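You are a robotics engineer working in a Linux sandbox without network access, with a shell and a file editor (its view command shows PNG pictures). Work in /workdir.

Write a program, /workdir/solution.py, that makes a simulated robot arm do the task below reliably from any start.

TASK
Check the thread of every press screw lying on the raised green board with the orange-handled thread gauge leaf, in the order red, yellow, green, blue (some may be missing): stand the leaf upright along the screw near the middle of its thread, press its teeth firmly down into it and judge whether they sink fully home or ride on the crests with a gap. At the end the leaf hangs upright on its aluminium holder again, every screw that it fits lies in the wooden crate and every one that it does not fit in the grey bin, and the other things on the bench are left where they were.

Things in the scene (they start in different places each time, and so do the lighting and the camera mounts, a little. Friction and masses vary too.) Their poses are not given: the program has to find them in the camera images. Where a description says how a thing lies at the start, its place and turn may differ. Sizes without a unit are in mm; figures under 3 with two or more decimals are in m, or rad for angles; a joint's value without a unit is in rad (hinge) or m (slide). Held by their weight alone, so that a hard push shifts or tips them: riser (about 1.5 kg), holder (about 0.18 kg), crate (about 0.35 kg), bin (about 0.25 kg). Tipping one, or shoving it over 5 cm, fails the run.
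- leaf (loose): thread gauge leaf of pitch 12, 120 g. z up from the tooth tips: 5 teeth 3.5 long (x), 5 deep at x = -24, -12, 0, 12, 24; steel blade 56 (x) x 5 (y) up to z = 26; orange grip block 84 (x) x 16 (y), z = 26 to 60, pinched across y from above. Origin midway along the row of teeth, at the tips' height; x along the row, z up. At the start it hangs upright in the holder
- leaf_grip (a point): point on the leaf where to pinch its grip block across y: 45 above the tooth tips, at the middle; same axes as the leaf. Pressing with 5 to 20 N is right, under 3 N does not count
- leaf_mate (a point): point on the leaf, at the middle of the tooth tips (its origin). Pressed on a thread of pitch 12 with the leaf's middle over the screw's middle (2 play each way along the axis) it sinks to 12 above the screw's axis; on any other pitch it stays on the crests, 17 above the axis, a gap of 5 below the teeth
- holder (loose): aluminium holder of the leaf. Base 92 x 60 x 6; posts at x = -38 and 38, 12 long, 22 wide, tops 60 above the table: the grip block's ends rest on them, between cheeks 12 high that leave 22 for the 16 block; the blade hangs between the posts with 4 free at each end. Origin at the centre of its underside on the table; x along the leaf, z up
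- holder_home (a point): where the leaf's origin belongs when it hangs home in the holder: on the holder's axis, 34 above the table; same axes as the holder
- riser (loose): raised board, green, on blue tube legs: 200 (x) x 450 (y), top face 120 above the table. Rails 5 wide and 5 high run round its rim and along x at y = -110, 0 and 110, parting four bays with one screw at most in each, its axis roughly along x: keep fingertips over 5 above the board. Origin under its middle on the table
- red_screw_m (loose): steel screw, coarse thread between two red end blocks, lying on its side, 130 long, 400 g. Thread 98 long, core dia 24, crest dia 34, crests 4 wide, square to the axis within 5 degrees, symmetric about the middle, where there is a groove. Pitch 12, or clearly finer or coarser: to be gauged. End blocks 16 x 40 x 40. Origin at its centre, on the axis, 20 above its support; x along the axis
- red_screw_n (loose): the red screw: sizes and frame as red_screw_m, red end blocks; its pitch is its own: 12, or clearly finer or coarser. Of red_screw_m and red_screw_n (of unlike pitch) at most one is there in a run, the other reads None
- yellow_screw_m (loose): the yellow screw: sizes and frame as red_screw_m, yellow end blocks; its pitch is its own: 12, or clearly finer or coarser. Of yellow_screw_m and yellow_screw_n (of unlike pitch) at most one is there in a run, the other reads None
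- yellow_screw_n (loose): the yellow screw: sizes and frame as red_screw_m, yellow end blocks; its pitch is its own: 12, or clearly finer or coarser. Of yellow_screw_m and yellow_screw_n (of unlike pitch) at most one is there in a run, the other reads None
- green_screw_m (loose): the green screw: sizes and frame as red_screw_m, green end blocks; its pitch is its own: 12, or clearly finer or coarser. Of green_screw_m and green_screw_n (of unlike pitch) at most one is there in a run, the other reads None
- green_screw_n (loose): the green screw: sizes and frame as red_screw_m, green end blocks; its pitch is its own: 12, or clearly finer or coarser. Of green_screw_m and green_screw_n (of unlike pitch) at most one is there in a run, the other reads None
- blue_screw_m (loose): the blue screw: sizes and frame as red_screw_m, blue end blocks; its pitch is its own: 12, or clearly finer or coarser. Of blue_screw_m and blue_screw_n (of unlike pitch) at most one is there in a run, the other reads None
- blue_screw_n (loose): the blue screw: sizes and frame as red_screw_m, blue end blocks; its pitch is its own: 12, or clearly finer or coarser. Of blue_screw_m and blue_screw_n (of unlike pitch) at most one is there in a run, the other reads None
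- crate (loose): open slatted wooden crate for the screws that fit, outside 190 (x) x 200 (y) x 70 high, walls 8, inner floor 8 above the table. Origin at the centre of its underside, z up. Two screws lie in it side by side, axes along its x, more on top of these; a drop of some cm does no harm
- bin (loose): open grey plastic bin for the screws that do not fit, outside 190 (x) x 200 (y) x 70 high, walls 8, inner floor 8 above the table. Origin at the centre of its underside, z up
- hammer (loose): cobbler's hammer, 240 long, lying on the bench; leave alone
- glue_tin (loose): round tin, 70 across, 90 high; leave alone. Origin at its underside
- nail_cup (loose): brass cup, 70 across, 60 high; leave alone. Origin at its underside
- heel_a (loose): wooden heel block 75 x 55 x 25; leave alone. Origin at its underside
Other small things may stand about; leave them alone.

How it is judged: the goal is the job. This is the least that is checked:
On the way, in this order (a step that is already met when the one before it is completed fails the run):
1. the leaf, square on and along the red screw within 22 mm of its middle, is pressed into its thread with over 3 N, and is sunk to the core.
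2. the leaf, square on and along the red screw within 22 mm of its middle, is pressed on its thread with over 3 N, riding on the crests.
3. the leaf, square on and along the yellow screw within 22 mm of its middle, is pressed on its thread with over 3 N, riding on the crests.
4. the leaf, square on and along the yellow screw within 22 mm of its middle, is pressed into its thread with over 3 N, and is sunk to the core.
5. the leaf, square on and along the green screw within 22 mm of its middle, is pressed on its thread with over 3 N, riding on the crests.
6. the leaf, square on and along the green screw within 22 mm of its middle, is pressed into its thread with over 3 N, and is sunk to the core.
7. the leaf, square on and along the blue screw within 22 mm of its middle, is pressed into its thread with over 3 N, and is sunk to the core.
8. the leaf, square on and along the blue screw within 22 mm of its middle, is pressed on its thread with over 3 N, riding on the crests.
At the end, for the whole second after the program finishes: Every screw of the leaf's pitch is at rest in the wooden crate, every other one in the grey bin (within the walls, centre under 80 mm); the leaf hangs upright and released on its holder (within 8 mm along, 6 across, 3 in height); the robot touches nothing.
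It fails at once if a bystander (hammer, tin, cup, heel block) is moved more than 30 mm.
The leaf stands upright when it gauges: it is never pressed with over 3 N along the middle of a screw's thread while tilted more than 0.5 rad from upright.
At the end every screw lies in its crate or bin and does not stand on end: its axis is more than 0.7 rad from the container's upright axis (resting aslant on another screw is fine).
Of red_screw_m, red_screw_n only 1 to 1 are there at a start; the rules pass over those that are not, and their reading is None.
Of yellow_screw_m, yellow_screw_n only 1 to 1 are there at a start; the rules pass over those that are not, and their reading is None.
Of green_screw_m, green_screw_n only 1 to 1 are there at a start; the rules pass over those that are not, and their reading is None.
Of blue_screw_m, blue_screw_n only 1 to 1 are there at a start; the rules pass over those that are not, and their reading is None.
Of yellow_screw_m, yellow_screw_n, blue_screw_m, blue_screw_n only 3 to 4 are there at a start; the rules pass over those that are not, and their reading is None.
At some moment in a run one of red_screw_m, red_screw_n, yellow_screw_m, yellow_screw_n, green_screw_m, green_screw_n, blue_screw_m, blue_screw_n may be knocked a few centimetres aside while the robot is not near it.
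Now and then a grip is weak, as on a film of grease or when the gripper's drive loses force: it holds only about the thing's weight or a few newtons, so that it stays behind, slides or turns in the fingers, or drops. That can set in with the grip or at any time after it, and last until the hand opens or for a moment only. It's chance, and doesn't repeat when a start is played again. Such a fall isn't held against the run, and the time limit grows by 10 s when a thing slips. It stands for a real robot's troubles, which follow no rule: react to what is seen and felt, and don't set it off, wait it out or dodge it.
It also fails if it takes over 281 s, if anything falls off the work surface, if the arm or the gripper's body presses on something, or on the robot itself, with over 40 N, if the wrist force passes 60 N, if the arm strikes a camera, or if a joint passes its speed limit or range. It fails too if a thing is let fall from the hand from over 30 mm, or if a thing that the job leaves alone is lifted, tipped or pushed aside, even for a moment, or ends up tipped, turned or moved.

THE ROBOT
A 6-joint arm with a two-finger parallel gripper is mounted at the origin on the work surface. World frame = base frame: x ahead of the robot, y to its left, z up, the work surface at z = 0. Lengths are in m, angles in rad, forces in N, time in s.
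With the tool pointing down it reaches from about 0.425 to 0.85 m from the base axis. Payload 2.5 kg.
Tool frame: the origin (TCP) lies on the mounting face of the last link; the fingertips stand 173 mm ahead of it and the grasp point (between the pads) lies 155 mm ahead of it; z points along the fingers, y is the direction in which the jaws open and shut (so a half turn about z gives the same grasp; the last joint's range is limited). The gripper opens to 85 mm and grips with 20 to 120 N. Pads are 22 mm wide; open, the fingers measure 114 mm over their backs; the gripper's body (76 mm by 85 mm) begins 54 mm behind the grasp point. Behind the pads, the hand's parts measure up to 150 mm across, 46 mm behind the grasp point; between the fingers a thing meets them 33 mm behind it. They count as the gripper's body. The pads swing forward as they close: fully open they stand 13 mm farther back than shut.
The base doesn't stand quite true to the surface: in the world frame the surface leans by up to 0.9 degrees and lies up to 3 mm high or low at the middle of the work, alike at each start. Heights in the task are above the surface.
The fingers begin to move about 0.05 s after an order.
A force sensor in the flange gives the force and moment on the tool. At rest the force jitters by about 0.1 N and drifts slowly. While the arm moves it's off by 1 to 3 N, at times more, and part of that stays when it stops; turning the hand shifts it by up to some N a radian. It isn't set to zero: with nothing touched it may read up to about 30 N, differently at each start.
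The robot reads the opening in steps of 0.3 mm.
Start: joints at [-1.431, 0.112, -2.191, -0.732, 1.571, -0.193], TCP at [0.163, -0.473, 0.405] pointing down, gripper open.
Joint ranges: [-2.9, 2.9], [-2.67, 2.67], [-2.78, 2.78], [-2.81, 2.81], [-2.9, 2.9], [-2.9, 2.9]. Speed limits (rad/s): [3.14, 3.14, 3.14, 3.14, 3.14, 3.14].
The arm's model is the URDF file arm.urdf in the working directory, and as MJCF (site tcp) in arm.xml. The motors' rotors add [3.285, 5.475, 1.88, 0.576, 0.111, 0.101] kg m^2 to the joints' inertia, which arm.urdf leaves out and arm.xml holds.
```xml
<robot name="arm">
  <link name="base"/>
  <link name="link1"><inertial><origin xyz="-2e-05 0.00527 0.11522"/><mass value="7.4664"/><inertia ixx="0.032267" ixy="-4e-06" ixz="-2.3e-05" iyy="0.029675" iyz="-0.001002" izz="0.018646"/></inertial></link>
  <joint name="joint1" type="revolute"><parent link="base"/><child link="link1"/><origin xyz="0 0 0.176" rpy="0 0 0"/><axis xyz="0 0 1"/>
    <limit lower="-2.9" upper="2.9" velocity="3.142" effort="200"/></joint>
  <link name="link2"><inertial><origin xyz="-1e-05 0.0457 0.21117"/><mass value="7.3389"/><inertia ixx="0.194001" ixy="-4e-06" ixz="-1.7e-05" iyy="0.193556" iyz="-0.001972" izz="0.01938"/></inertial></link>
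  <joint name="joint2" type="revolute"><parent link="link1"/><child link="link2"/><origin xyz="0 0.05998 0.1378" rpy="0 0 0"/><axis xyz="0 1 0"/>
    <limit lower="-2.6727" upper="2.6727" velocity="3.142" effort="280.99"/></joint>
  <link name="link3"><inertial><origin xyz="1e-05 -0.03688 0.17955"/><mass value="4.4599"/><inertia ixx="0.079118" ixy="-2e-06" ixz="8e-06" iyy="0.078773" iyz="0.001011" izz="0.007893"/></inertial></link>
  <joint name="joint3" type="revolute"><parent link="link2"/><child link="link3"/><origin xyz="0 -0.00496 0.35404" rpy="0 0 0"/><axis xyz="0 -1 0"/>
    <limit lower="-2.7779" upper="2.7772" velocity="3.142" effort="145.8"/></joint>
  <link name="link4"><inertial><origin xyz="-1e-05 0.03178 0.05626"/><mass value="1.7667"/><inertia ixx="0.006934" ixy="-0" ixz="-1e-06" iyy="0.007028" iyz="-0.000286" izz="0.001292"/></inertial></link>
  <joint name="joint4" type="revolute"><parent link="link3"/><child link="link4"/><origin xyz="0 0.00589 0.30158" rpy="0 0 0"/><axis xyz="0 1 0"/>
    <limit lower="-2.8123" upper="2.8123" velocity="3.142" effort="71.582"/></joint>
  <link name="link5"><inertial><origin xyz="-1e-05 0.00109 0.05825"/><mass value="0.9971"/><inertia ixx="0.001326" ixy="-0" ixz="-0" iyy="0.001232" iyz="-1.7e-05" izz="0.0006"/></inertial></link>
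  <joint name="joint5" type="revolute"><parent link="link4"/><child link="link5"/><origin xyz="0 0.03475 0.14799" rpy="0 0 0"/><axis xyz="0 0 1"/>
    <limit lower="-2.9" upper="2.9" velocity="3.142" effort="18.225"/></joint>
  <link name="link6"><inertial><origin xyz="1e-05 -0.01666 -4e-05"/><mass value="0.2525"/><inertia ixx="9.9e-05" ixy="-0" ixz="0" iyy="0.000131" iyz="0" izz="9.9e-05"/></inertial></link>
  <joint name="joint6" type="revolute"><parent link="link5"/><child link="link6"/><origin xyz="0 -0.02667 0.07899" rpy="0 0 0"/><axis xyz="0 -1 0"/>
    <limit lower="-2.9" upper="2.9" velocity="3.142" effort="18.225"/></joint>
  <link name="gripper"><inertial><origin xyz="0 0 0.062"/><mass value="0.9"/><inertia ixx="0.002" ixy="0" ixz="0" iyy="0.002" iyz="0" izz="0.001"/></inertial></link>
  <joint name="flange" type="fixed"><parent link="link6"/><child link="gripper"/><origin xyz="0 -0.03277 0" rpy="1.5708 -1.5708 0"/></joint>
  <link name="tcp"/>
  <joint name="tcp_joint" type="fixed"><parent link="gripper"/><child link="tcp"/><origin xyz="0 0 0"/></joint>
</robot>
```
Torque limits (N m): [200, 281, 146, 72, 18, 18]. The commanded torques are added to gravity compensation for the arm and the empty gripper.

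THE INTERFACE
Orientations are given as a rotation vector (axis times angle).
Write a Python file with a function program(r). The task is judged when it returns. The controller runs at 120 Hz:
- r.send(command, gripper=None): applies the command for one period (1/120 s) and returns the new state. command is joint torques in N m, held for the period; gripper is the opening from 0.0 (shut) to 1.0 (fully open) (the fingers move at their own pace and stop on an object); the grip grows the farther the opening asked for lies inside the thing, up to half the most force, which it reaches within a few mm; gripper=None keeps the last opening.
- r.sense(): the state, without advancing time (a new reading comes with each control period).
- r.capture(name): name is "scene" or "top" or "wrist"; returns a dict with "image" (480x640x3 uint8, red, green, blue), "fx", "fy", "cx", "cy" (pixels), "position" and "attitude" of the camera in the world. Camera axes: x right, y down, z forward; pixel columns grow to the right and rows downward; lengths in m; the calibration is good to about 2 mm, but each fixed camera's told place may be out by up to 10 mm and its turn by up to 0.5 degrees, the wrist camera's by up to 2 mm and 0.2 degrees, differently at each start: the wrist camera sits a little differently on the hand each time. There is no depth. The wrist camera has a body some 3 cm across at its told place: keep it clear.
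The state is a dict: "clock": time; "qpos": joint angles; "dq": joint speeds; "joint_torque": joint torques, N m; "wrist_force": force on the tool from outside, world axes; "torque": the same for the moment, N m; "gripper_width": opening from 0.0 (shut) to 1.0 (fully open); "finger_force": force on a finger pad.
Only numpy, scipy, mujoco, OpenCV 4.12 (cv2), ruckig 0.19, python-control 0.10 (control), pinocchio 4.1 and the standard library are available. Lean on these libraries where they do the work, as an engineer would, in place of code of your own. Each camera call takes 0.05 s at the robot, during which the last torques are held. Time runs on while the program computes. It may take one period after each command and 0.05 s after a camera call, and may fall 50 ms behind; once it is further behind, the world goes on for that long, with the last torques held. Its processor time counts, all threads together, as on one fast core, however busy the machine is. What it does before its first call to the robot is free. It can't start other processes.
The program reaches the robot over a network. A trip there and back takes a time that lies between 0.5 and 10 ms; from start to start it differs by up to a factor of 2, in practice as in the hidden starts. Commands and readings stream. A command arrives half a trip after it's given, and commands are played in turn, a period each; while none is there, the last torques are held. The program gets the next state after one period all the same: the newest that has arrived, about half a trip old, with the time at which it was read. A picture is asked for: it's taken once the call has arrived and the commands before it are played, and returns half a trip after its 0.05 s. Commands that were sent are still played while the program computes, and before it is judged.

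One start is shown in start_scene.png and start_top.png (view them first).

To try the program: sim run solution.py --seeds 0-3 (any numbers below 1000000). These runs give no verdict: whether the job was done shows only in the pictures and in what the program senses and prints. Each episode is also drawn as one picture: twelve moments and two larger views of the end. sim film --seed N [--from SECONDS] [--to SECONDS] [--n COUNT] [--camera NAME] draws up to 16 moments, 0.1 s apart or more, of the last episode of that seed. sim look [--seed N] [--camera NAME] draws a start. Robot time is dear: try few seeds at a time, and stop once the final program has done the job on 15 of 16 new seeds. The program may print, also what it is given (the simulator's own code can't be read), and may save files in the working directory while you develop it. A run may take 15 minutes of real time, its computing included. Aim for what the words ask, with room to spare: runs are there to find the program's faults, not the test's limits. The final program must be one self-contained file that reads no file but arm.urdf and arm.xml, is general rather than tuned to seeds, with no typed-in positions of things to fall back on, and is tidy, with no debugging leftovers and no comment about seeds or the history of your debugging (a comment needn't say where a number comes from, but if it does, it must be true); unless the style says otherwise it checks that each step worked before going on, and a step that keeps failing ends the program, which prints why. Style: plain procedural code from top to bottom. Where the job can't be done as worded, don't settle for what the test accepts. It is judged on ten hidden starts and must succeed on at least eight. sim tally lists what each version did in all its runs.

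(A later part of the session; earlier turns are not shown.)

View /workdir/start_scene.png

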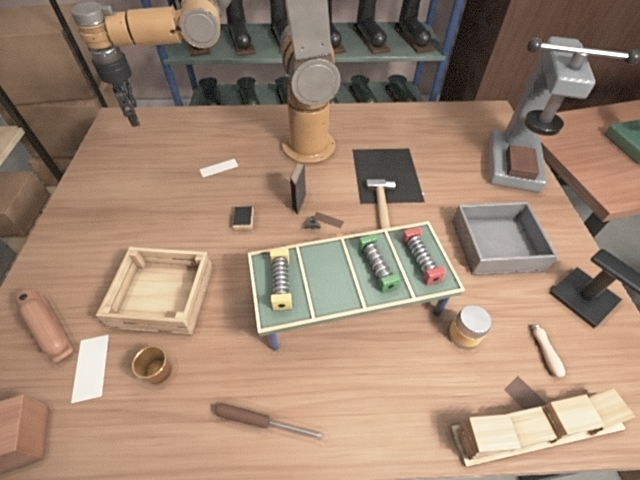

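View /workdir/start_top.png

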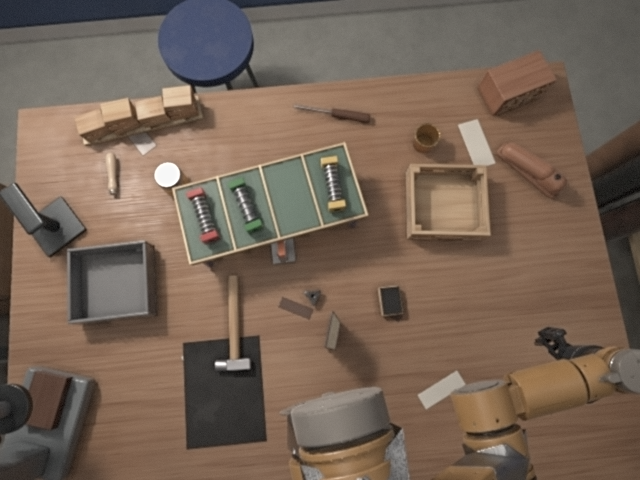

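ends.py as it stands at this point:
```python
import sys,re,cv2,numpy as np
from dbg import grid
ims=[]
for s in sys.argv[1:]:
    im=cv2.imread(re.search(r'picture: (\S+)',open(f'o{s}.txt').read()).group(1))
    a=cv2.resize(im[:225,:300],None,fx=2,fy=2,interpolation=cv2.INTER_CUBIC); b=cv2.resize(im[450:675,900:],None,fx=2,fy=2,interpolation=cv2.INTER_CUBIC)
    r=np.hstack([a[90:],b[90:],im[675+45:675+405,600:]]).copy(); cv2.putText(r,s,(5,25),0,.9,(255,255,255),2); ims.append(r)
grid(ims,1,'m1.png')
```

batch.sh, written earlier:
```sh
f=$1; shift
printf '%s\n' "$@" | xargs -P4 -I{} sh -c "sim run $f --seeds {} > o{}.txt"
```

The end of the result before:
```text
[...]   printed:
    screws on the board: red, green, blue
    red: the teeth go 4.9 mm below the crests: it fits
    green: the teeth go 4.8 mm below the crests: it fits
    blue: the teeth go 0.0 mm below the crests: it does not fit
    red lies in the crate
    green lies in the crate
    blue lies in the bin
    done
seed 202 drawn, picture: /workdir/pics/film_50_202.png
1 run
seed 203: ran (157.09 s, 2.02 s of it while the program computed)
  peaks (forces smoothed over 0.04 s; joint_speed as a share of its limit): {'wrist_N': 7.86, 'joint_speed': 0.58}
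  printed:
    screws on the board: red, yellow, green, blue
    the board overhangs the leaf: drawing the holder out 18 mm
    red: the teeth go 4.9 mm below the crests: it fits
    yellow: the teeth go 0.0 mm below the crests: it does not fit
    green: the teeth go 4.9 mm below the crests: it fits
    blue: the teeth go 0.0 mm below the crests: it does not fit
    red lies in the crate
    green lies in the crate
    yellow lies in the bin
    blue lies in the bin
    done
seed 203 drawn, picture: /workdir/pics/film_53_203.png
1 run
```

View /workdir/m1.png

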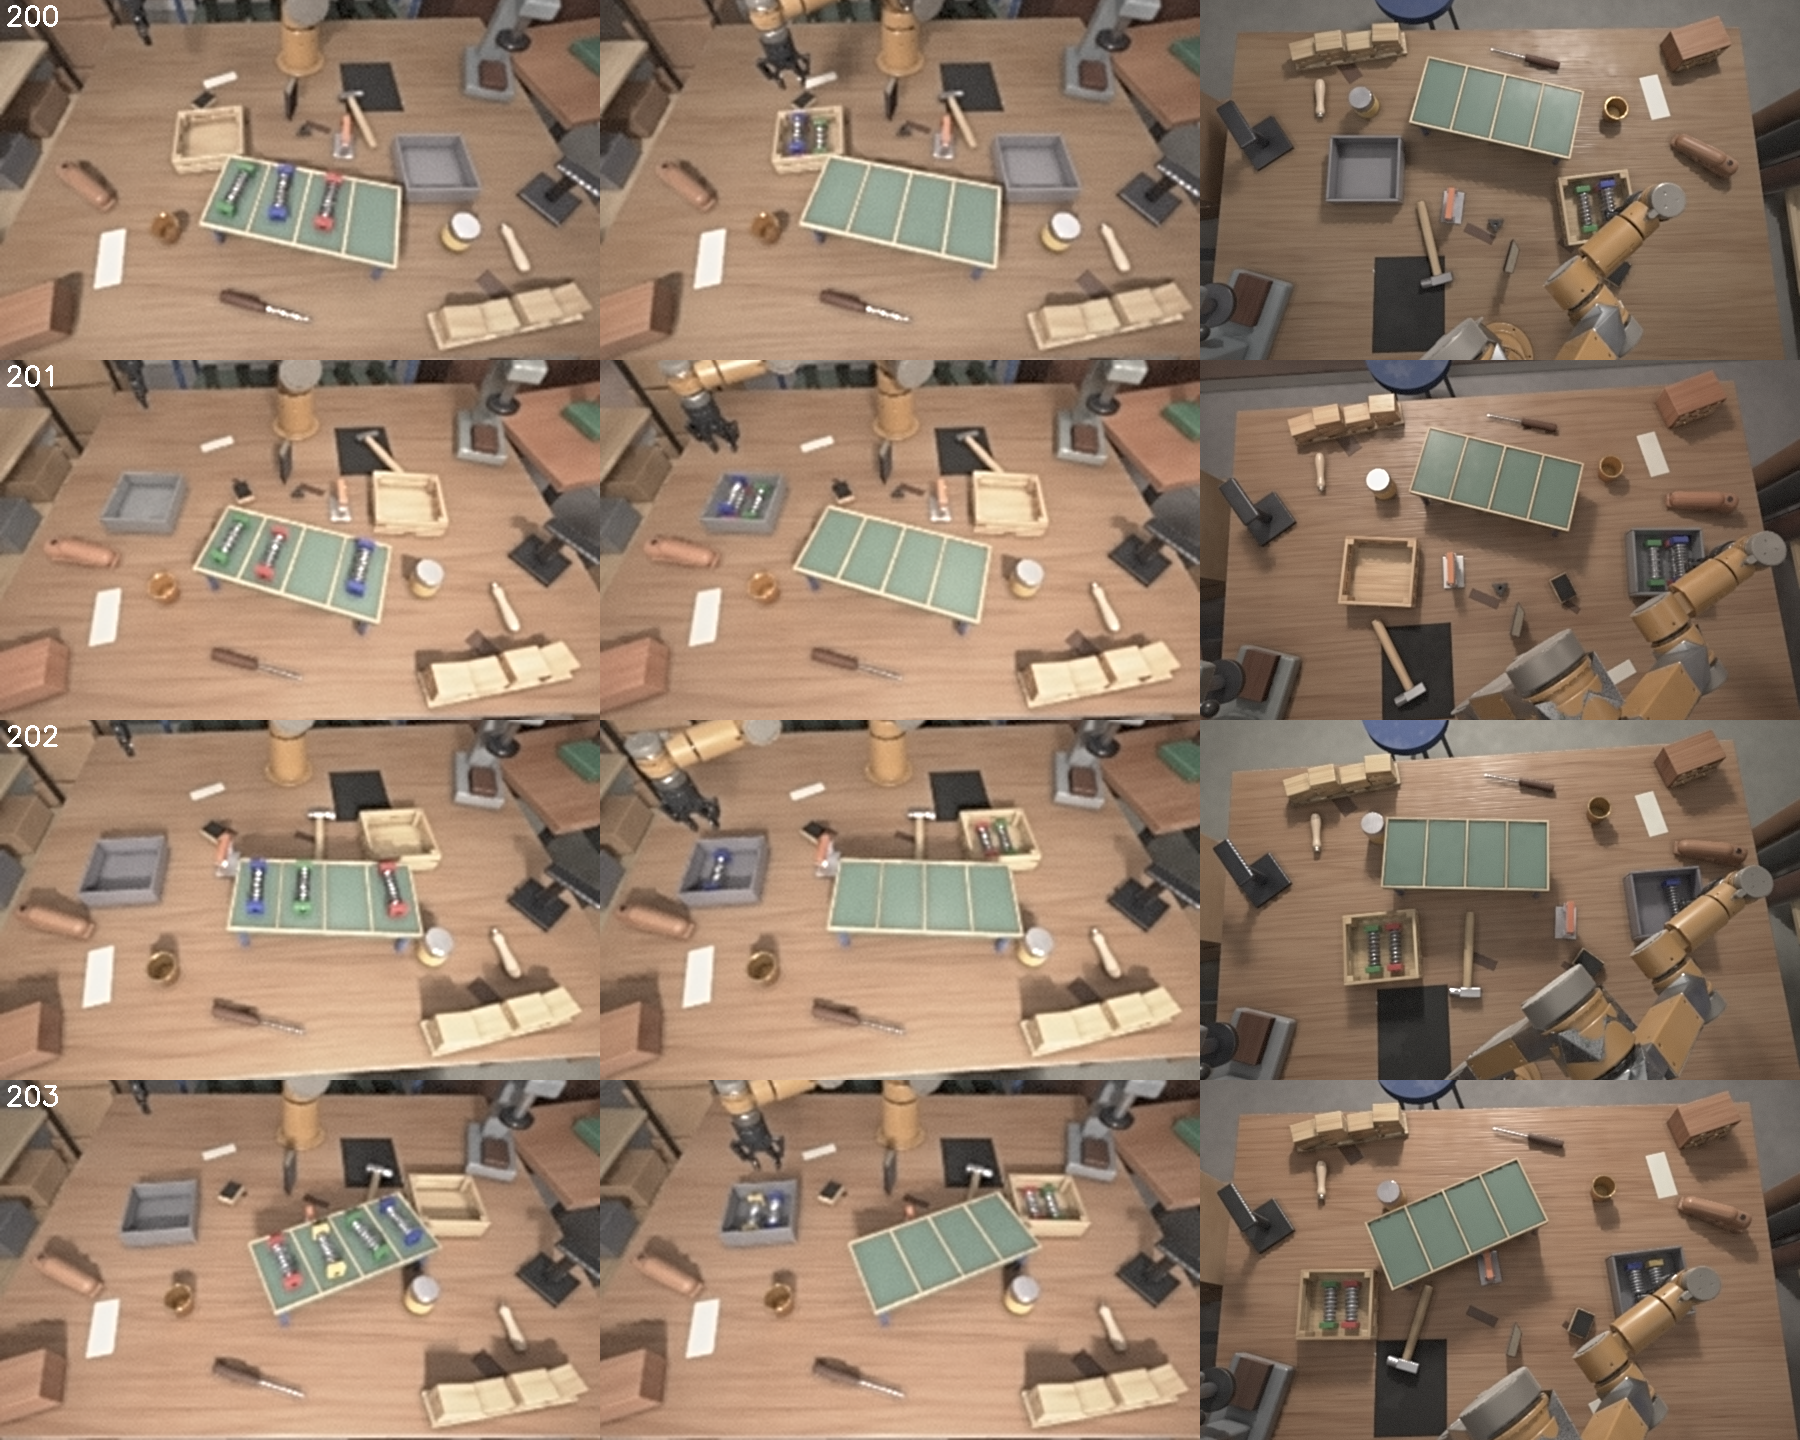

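```bash
cd /workdir && bash batch.sh solution.py 204 205 206 207; cat o204.txt o205.txt o206.txt o207.txt; python3 ends.py 204 205 206 207
```

View /workdir/m1.png

```text
seed 204: ran (180.09 s, 2.17 s of it while the program computed)
  peaks (forces smoothed over 0.04 s; joint_speed as a share of its limit): {'wrist_N': 14.83, 'joint_speed': 0.58}
  printed:
    screws on the board: red, yellow, green, blue
    the board overhangs the leaf: easing the riser back 15 mm
    the board overhangs the leaf: drawing the holder out 40 mm
    the red screw isn't where it was; searching
    red: the teeth go 4.9 mm below the crests: it fits
    yellow: the teeth go 4.9 mm below the crests: it fits
    green: the teeth go -0.1 mm below the crests: it does not fit
    blue: the teeth go 0.0 mm below the crests: it does not fit
    red lies in the crate
    yellow lies in the crate
    green lies in the bin
    blue lies in the bin
    done
seed 204 drawn, picture: /workdir/pics/film_56_204.png
1 run
seed 205: ran (113.24 s, 2.02 s of it while the program computed)
  peaks (forces smoothed over 0.04 s; joint_speed as a share of its limit): {'wrist_N': 9.59, 'joint_speed': 0.58}
  printed:
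    screws on the board: red, yellow, green
    red: the teeth go -0.0 mm below the crests: it does not fit
    yellow: the teeth go 4.8 mm below the crests: it fits
    green: the teeth go 0.0 mm below the crests: it does not fit
    yellow lies in the crate
    red lies in the bin
    green lies in the bin
    done
seed 205 drawn, picture: /workdir/pics/film_54_205.png
1 run
seed 206: ran (144.78 s, 2.09 s of it while the program computed)
  peaks (forces smoothed over 0.04 s; joint_speed as a share of its limit): {'wrist_N': 7.76, 'joint_speed': 0.58}
  printed:
    screws on the board: red, yellow, green, blue
    the grip on the leaf has failed; taking hold again
    red: the teeth go -0.1 mm below the crests: it does not fit
    yellow: the teeth go 4.9 mm below the crests: it fits
    green: the teeth go -0.1 mm below the crests: it does not fit
    blue: the teeth go 0.0 mm below the crests: it does not fit
    yellow lies in the crate
    red lies in the bin
    green lies in the bin
    blue lies in the bin
    done
seed 206 drawn, picture: /workdir/pics/film_55_206.png
1 run
seed 207: ran (140.31 s, 1.92 s of it while the program computed)
  peaks (forces smoothed over 0.04 s; joint_speed as a share of its limit): {'wrist_N': 10.49, 'joint_speed': 0.58}
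  printed:
    screws on the board: red, yellow, green, blue
    red: the teeth go -0.1 mm below the crests: it does not fit
    yellow: the teeth go 0.0 mm below the crests: it does not fit
    green: the teeth go -0.1 mm below the crests: it does not fit
    blue: the teeth go 0.0 mm below the crests: it does not fit
    red lies in the bin
    yellow lies in the bin
    green lies in the bin
    blue lies in the bin
    done
seed 207 drawn, picture: /workdir/pics/film_57_207.png
1 run
```

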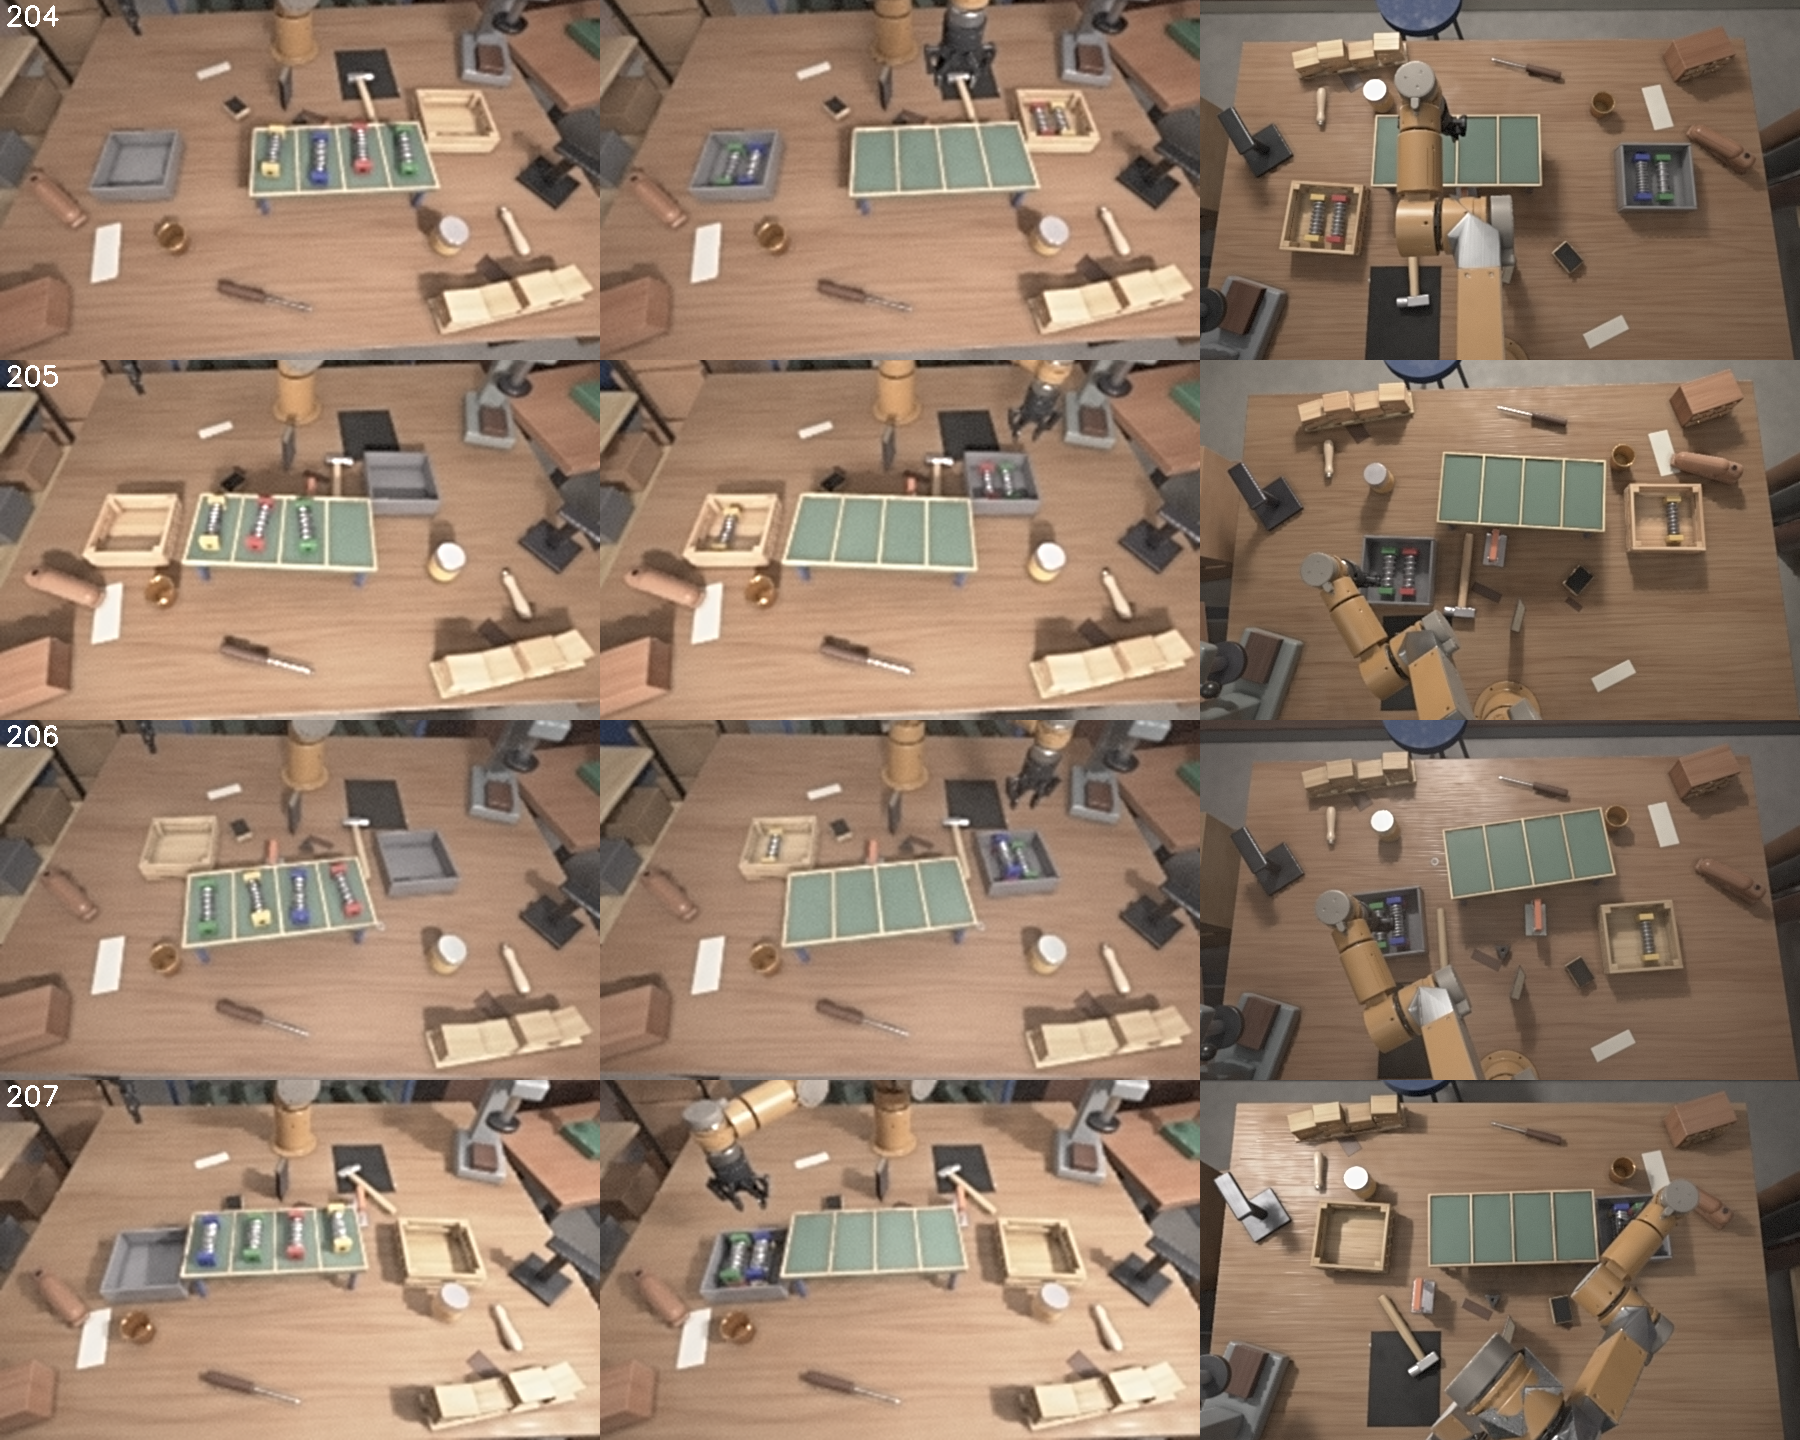

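```bash
cd /workdir && bash batch.sh solution.py 208 209 210 211; cat o208.txt o209.txt o210.txt o211.txt; python3 ends.py 208 209 210 211
```

View /workdir/m1.png

```text
seed 208: ran (163.79 s, 2.17 s of it while the program computed)
  peaks (forces smoothed over 0.04 s; joint_speed as a share of its limit): {'wrist_N': 8.02, 'joint_speed': 0.58}
  printed:
    screws on the board: red, yellow, green, blue
    the board overhangs the leaf: drawing the holder out 40 mm
    the leaf is loose or askew in the fingers; seating it again
    red: the teeth go -0.0 mm below the crests: it does not fit
    yellow: the teeth go -0.0 mm below the crests: it does not fit
    green: the teeth go -0.1 mm below the crests: it does not fit
    blue: the teeth go 0.0 mm below the crests: it does not fit
    red lies in the bin
    yellow lies in the bin
    green lies in the bin
    blue lies in the bin
    done
seed 208 drawn, picture: /workdir/pics/film_58_208.png
1 run
seed 209: ran (130.39 s, 1.98 s of it while the program computed)
  peaks (forces smoothed over 0.04 s; joint_speed as a share of its limit): {'wrist_N': 8.5, 'joint_speed': 0.58}
  printed:
    screws on the board: red, yellow, green, blue
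    red: the teeth go 4.9 mm below the crests: it fits
    yellow: the teeth go 0.0 mm below the crests: it does not fit
    green: the teeth go 4.9 mm below the crests: it fits
    blue: the teeth go 4.9 mm below the crests: it fits
    red lies in the crate
    green lies in the crate
    blue lies in the crate
    yellow lies in the bin
    done
seed 209 drawn, picture: /workdir/pics/film_60_209.png
1 run
seed 210: ran (129.77 s, 1.5 s of it while the program computed)
  peaks (forces smoothed over 0.04 s; joint_speed as a share of its limit): {'wrist_N': 8.21, 'joint_speed': 0.58}
  printed:
    screws on the board: red, yellow, green, blue
    red: the teeth go -0.1 mm below the crests: it does not fit
    yellow: the teeth go 4.9 mm below the crests: it fits
    green: the teeth go 4.9 mm below the crests: it fits
    blue: the teeth go 4.9 mm below the crests: it fits
    yellow lies in the crate
    green lies in the crate
    blue lies in the crate
    red lies in the bin
    done
seed 210 drawn, picture: /workdir/pics/film_61_210.png
1 run
seed 211: ran (187.7 s, 2.23 s of it while the program computed)
  peaks (forces smoothed over 0.04 s; joint_speed as a share of its limit): {'wrist_N': 12.21, 'joint_speed': 0.58}
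  printed:
    screws on the board: red, yellow, green, blue
    the board overhangs the leaf: easing the riser back 15 mm
    the board overhangs the leaf: drawing the holder out 31 mm
    the grip on the leaf has failed; taking hold again
    red: the teeth go 4.9 mm below the crests: it fits
    yellow: the teeth go 4.9 mm below the crests: it fits
    green: the teeth go 4.9 mm below the crests: it fits
    the blue screw isn't where it was; searching
    blue: the teeth go 0.1 mm below the crests: it does not fit
    red lies in the crate
    yellow lies in the crate
    green lies in the crate
    blue lies in the bin
    done
seed 211 drawn, picture: /workdir/pics/film_59_211.png
1 run
```

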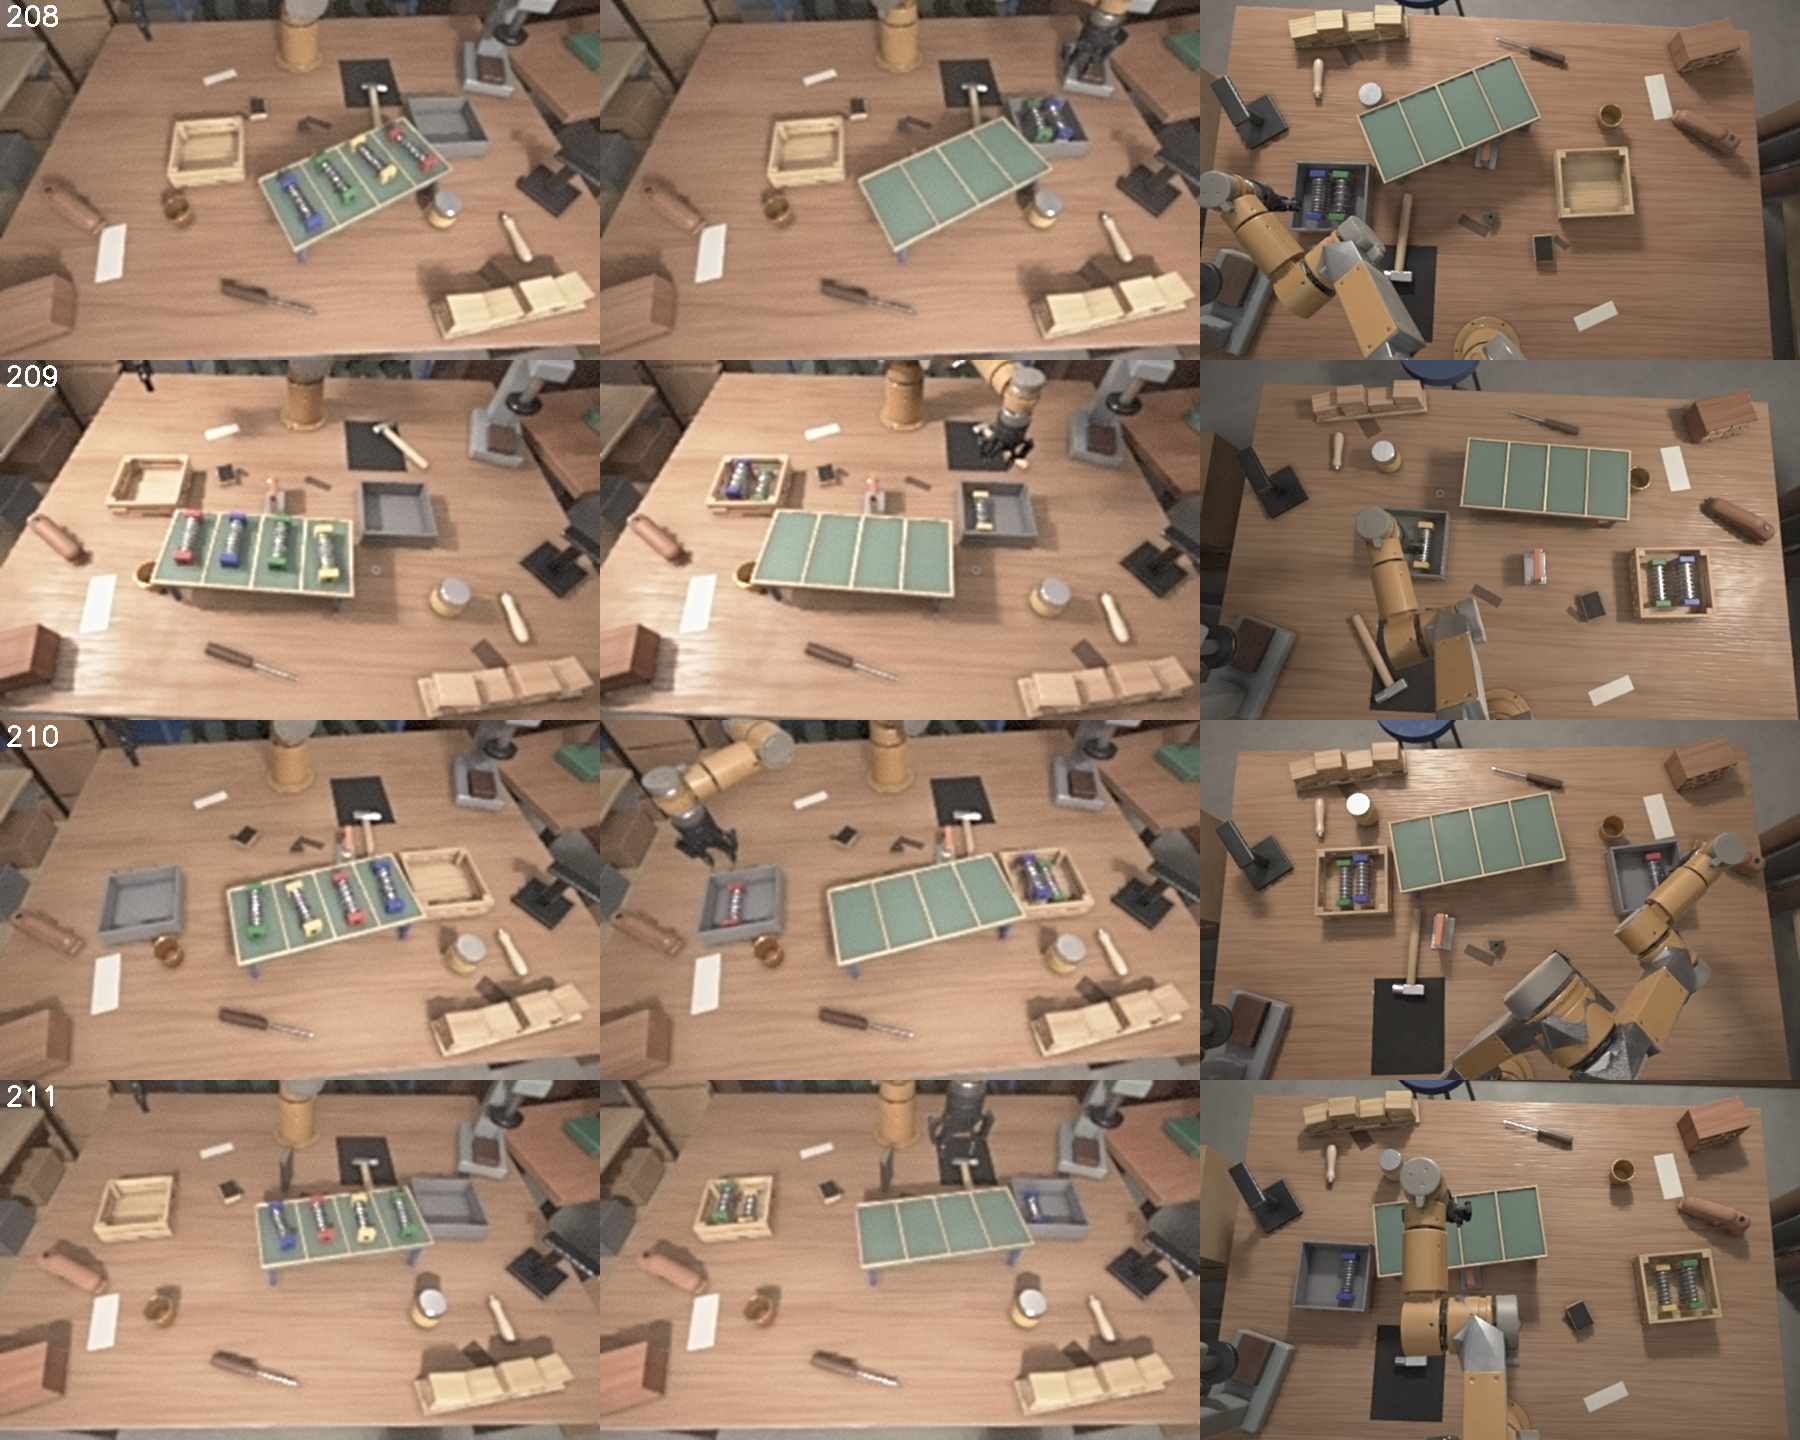

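```bash
cd /workdir && bash batch.sh solution.py 212 213 214 215; cat o212.txt o213.txt o214.txt o215.txt; python3 ends.py 212 213 214 215; sim tally | tail -30
```

View /workdir/m1.png

```text
seed 212: ran (139.43 s, 2.26 s of it while the program computed)
  peaks (forces smoothed over 0.04 s; joint_speed as a share of its limit): {'wrist_N': 8.64, 'joint_speed': 0.58}
  printed:
    screws on the board: red, yellow, green, blue
    the leaf is loose or askew in the fingers; seating it again
    red: the teeth go -0.1 mm below the crests: it does not fit
    yellow: the teeth go 4.9 mm below the crests: it fits
    green: the teeth go 4.9 mm below the crests: it fits
    blue: the teeth go 4.9 mm below the crests: it fits
    yellow lies in the crate
    green lies in the crate
    blue lies in the crate
    red lies in the bin
    done
seed 212 drawn, picture: /workdir/pics/film_62_212.png
1 run
seed 213: ran (130.84 s, 1.98 s of it while the program computed)
  peaks (forces smoothed over 0.04 s; joint_speed as a share of its limit): {'wrist_N': 7.98, 'joint_speed': 0.58}
  printed:
    screws on the board: red, green, blue
    the board overhangs the leaf: drawing the holder out 11 mm
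    the grip on the leaf has failed; taking hold again
    red: the teeth go 4.9 mm below the crests: it fits
    green: the teeth go 4.9 mm below the crests: it fits
    blue: the teeth go 0.0 mm below the crests: it does not fit
    red lies in the crate
    green lies in the crate
    blue lies in the bin
    done
seed 213 drawn, picture: /workdir/pics/film_64_213.png
1 run
seed 214: ran (136.81 s, 2.04 s of it while the program computed)
  peaks (forces smoothed over 0.04 s; joint_speed as a share of its limit): {'wrist_N': 7.59, 'joint_speed': 0.58}
  printed:
    screws on the board: red, yellow, green, blue
    red: the teeth go -0.1 mm below the crests: it does not fit
    yellow: the teeth go 0.0 mm below the crests: it does not fit
    green: the teeth go 4.9 mm below the crests: it fits
    blue: the teeth go 4.9 mm below the crests: it fits
    green lies in the crate
    blue lies in the crate
    red lies in the bin
    yellow lies in the bin
    done
seed 214 drawn, picture: /workdir/pics/film_63_214.png
1 run
seed 215: ran (12.25 s, 1.88 s of it while the program computed)
  peaks (forces smoothed over 0.04 s; joint_speed as a share of its limit): {'wrist_N': 2.0, 'joint_speed': 0.58}
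  printed:
    screws on the board: red, green, blue
    stopped: the board overhangs the leaf by about 98 mm: it can't be freed without shoving the riser or the holder over 5 cm or into other things
seed 215 drawn, picture: /workdir/pics/film_65_215.png
1 run
versions 1-10: 34 runs
version 11, fb.py: 2 runs, on seeds 105-106; peak wrist force 5 N, highest fall 130 mm, largest shift of a thing to be left alone 0 mm
version 12, fa.py: 2 runs, on seeds 102,104; peak wrist force 15 N, highest fall 157 mm, largest shift of a thing to be left alone 23 mm
version 13, fb.py: 1 runs, on seeds 105; peak wrist force 8 N, highest fall 0 mm, largest shift of a thing to be left alone 1 mm
version 14, fa.py: 2 runs, on seeds 10,102; peak wrist force 22 N, highest fall 93 mm, largest shift of a thing to be left alone 48 mm
version 15, fc.py: 1 runs, on seeds 106; peak wrist force 9 N, highest fall 0 mm, largest shift of a thing to be left alone 4 mm
version 16, fa.py: 1 runs, on seeds 102; peak wrist force 15 N, highest fall 18 mm, largest shift of a thing to be left alone 15 mm
version 17, fb.py: 1 runs, on seeds 105; peak wrist force 9 N, highest fall 128 mm, largest shift of a thing to be left alone 1 mm
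version 18, dev.py: 2 runs, on seeds 10,55; peak wrist force 17 N, highest fall 0 mm, largest shift of a thing to be left alone 1 mm
version 19, fa.py: 1 runs, on seeds 102; peak wrist force 60 N, highest fall 0 mm, largest shift of a thing to be left alone 15 mm
version 20, fb.py: 1 runs, on seeds 101; peak wrist force 28 N, highest fall 13 mm, largest shift of a thing to be left alone 0 mm
version 21, fa.py: 1 runs, on seeds 102; peak wrist force 14 N, highest fall 40 mm, largest shift of a thing to be left alone 1 mm
version 22, solution.py as it stands: 16 runs, on seeds 200-215; peak wrist force 15 N, highest fall 0 mm, largest shift of a thing to be left alone 2 mm
```

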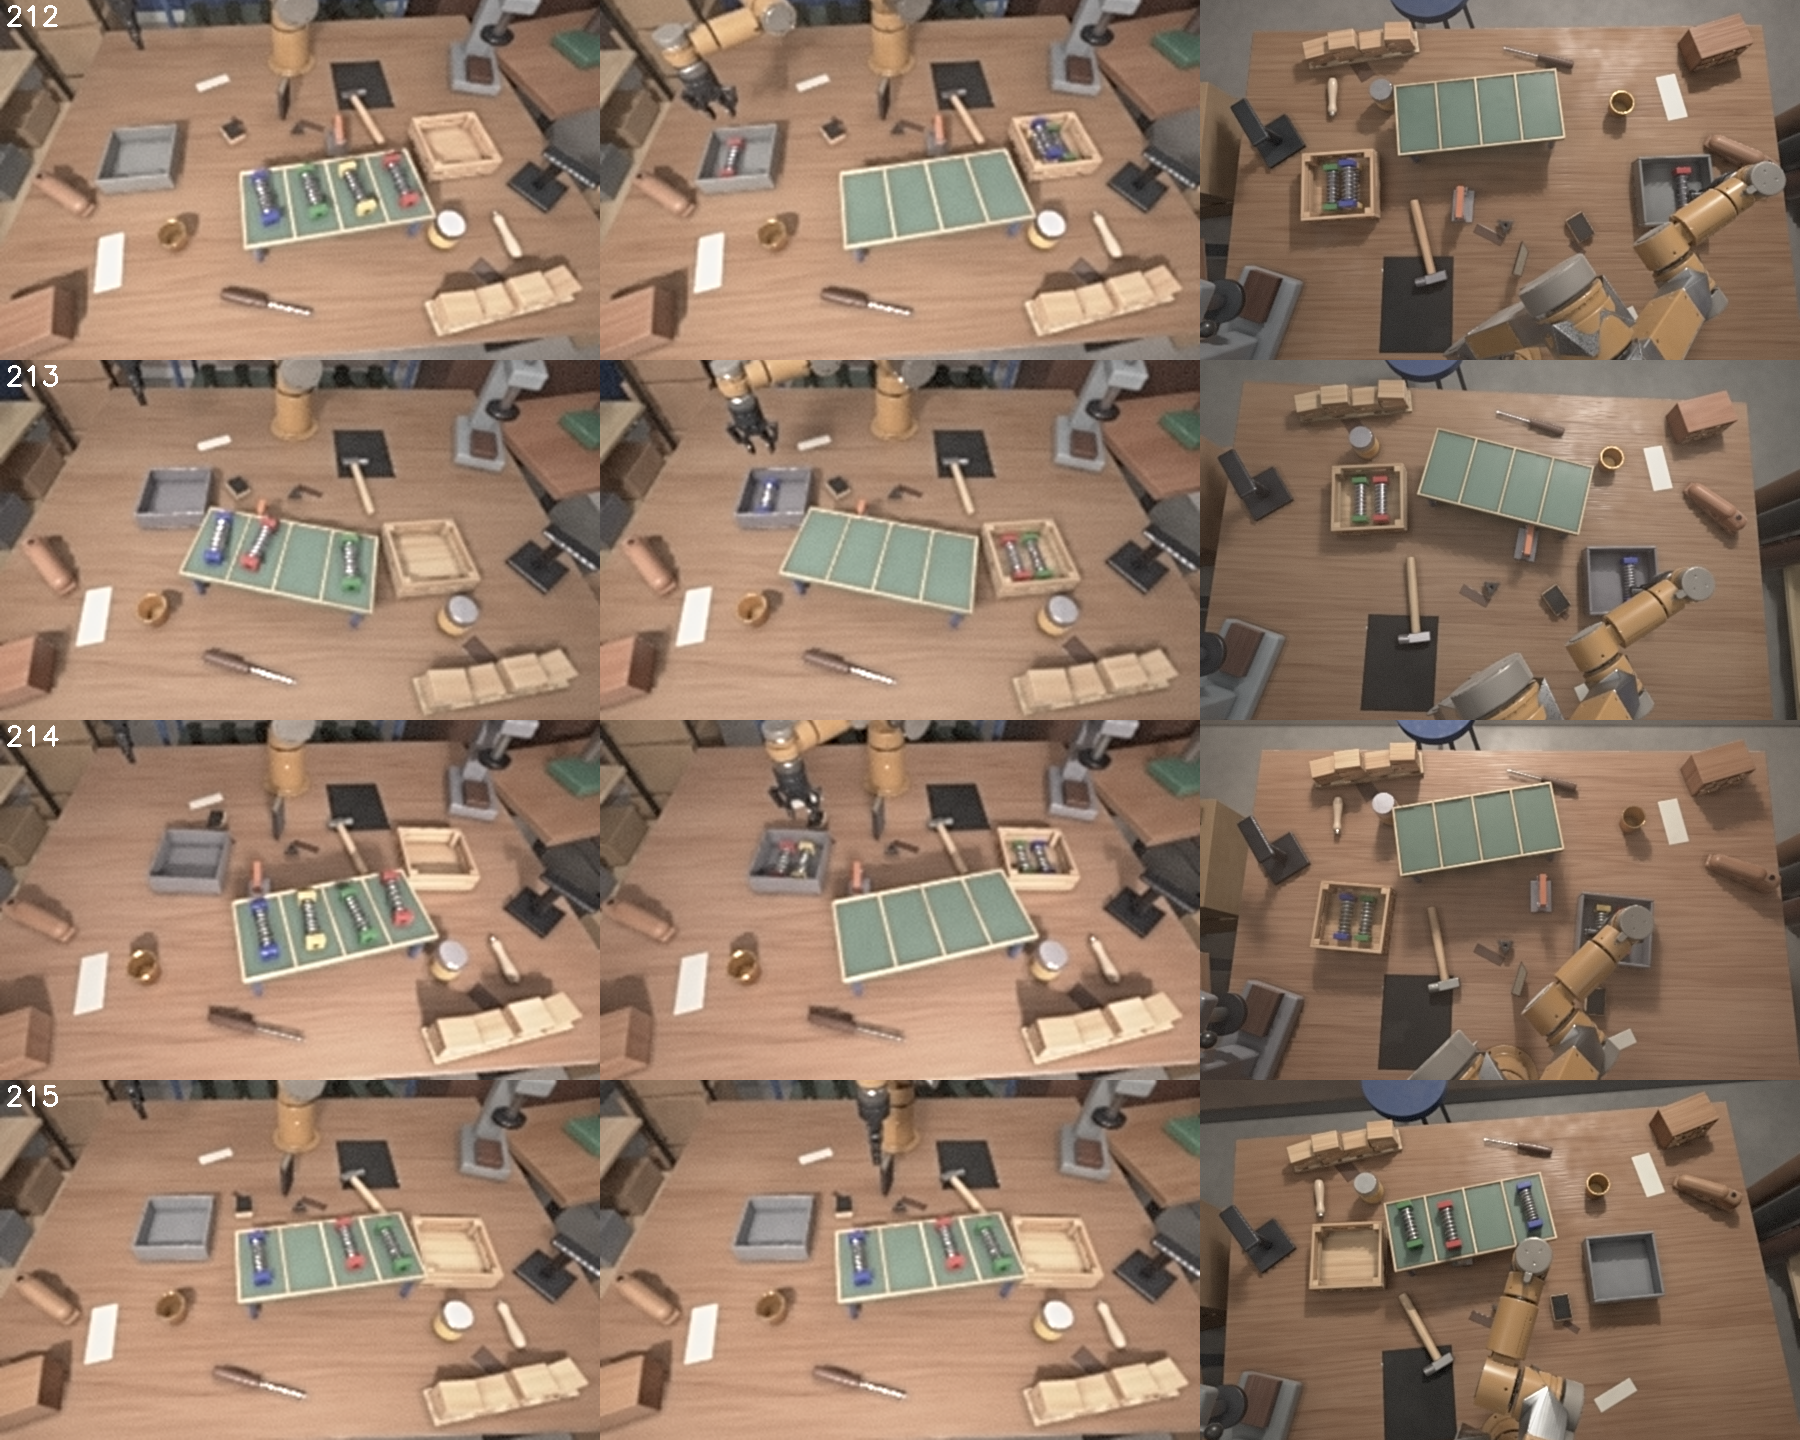

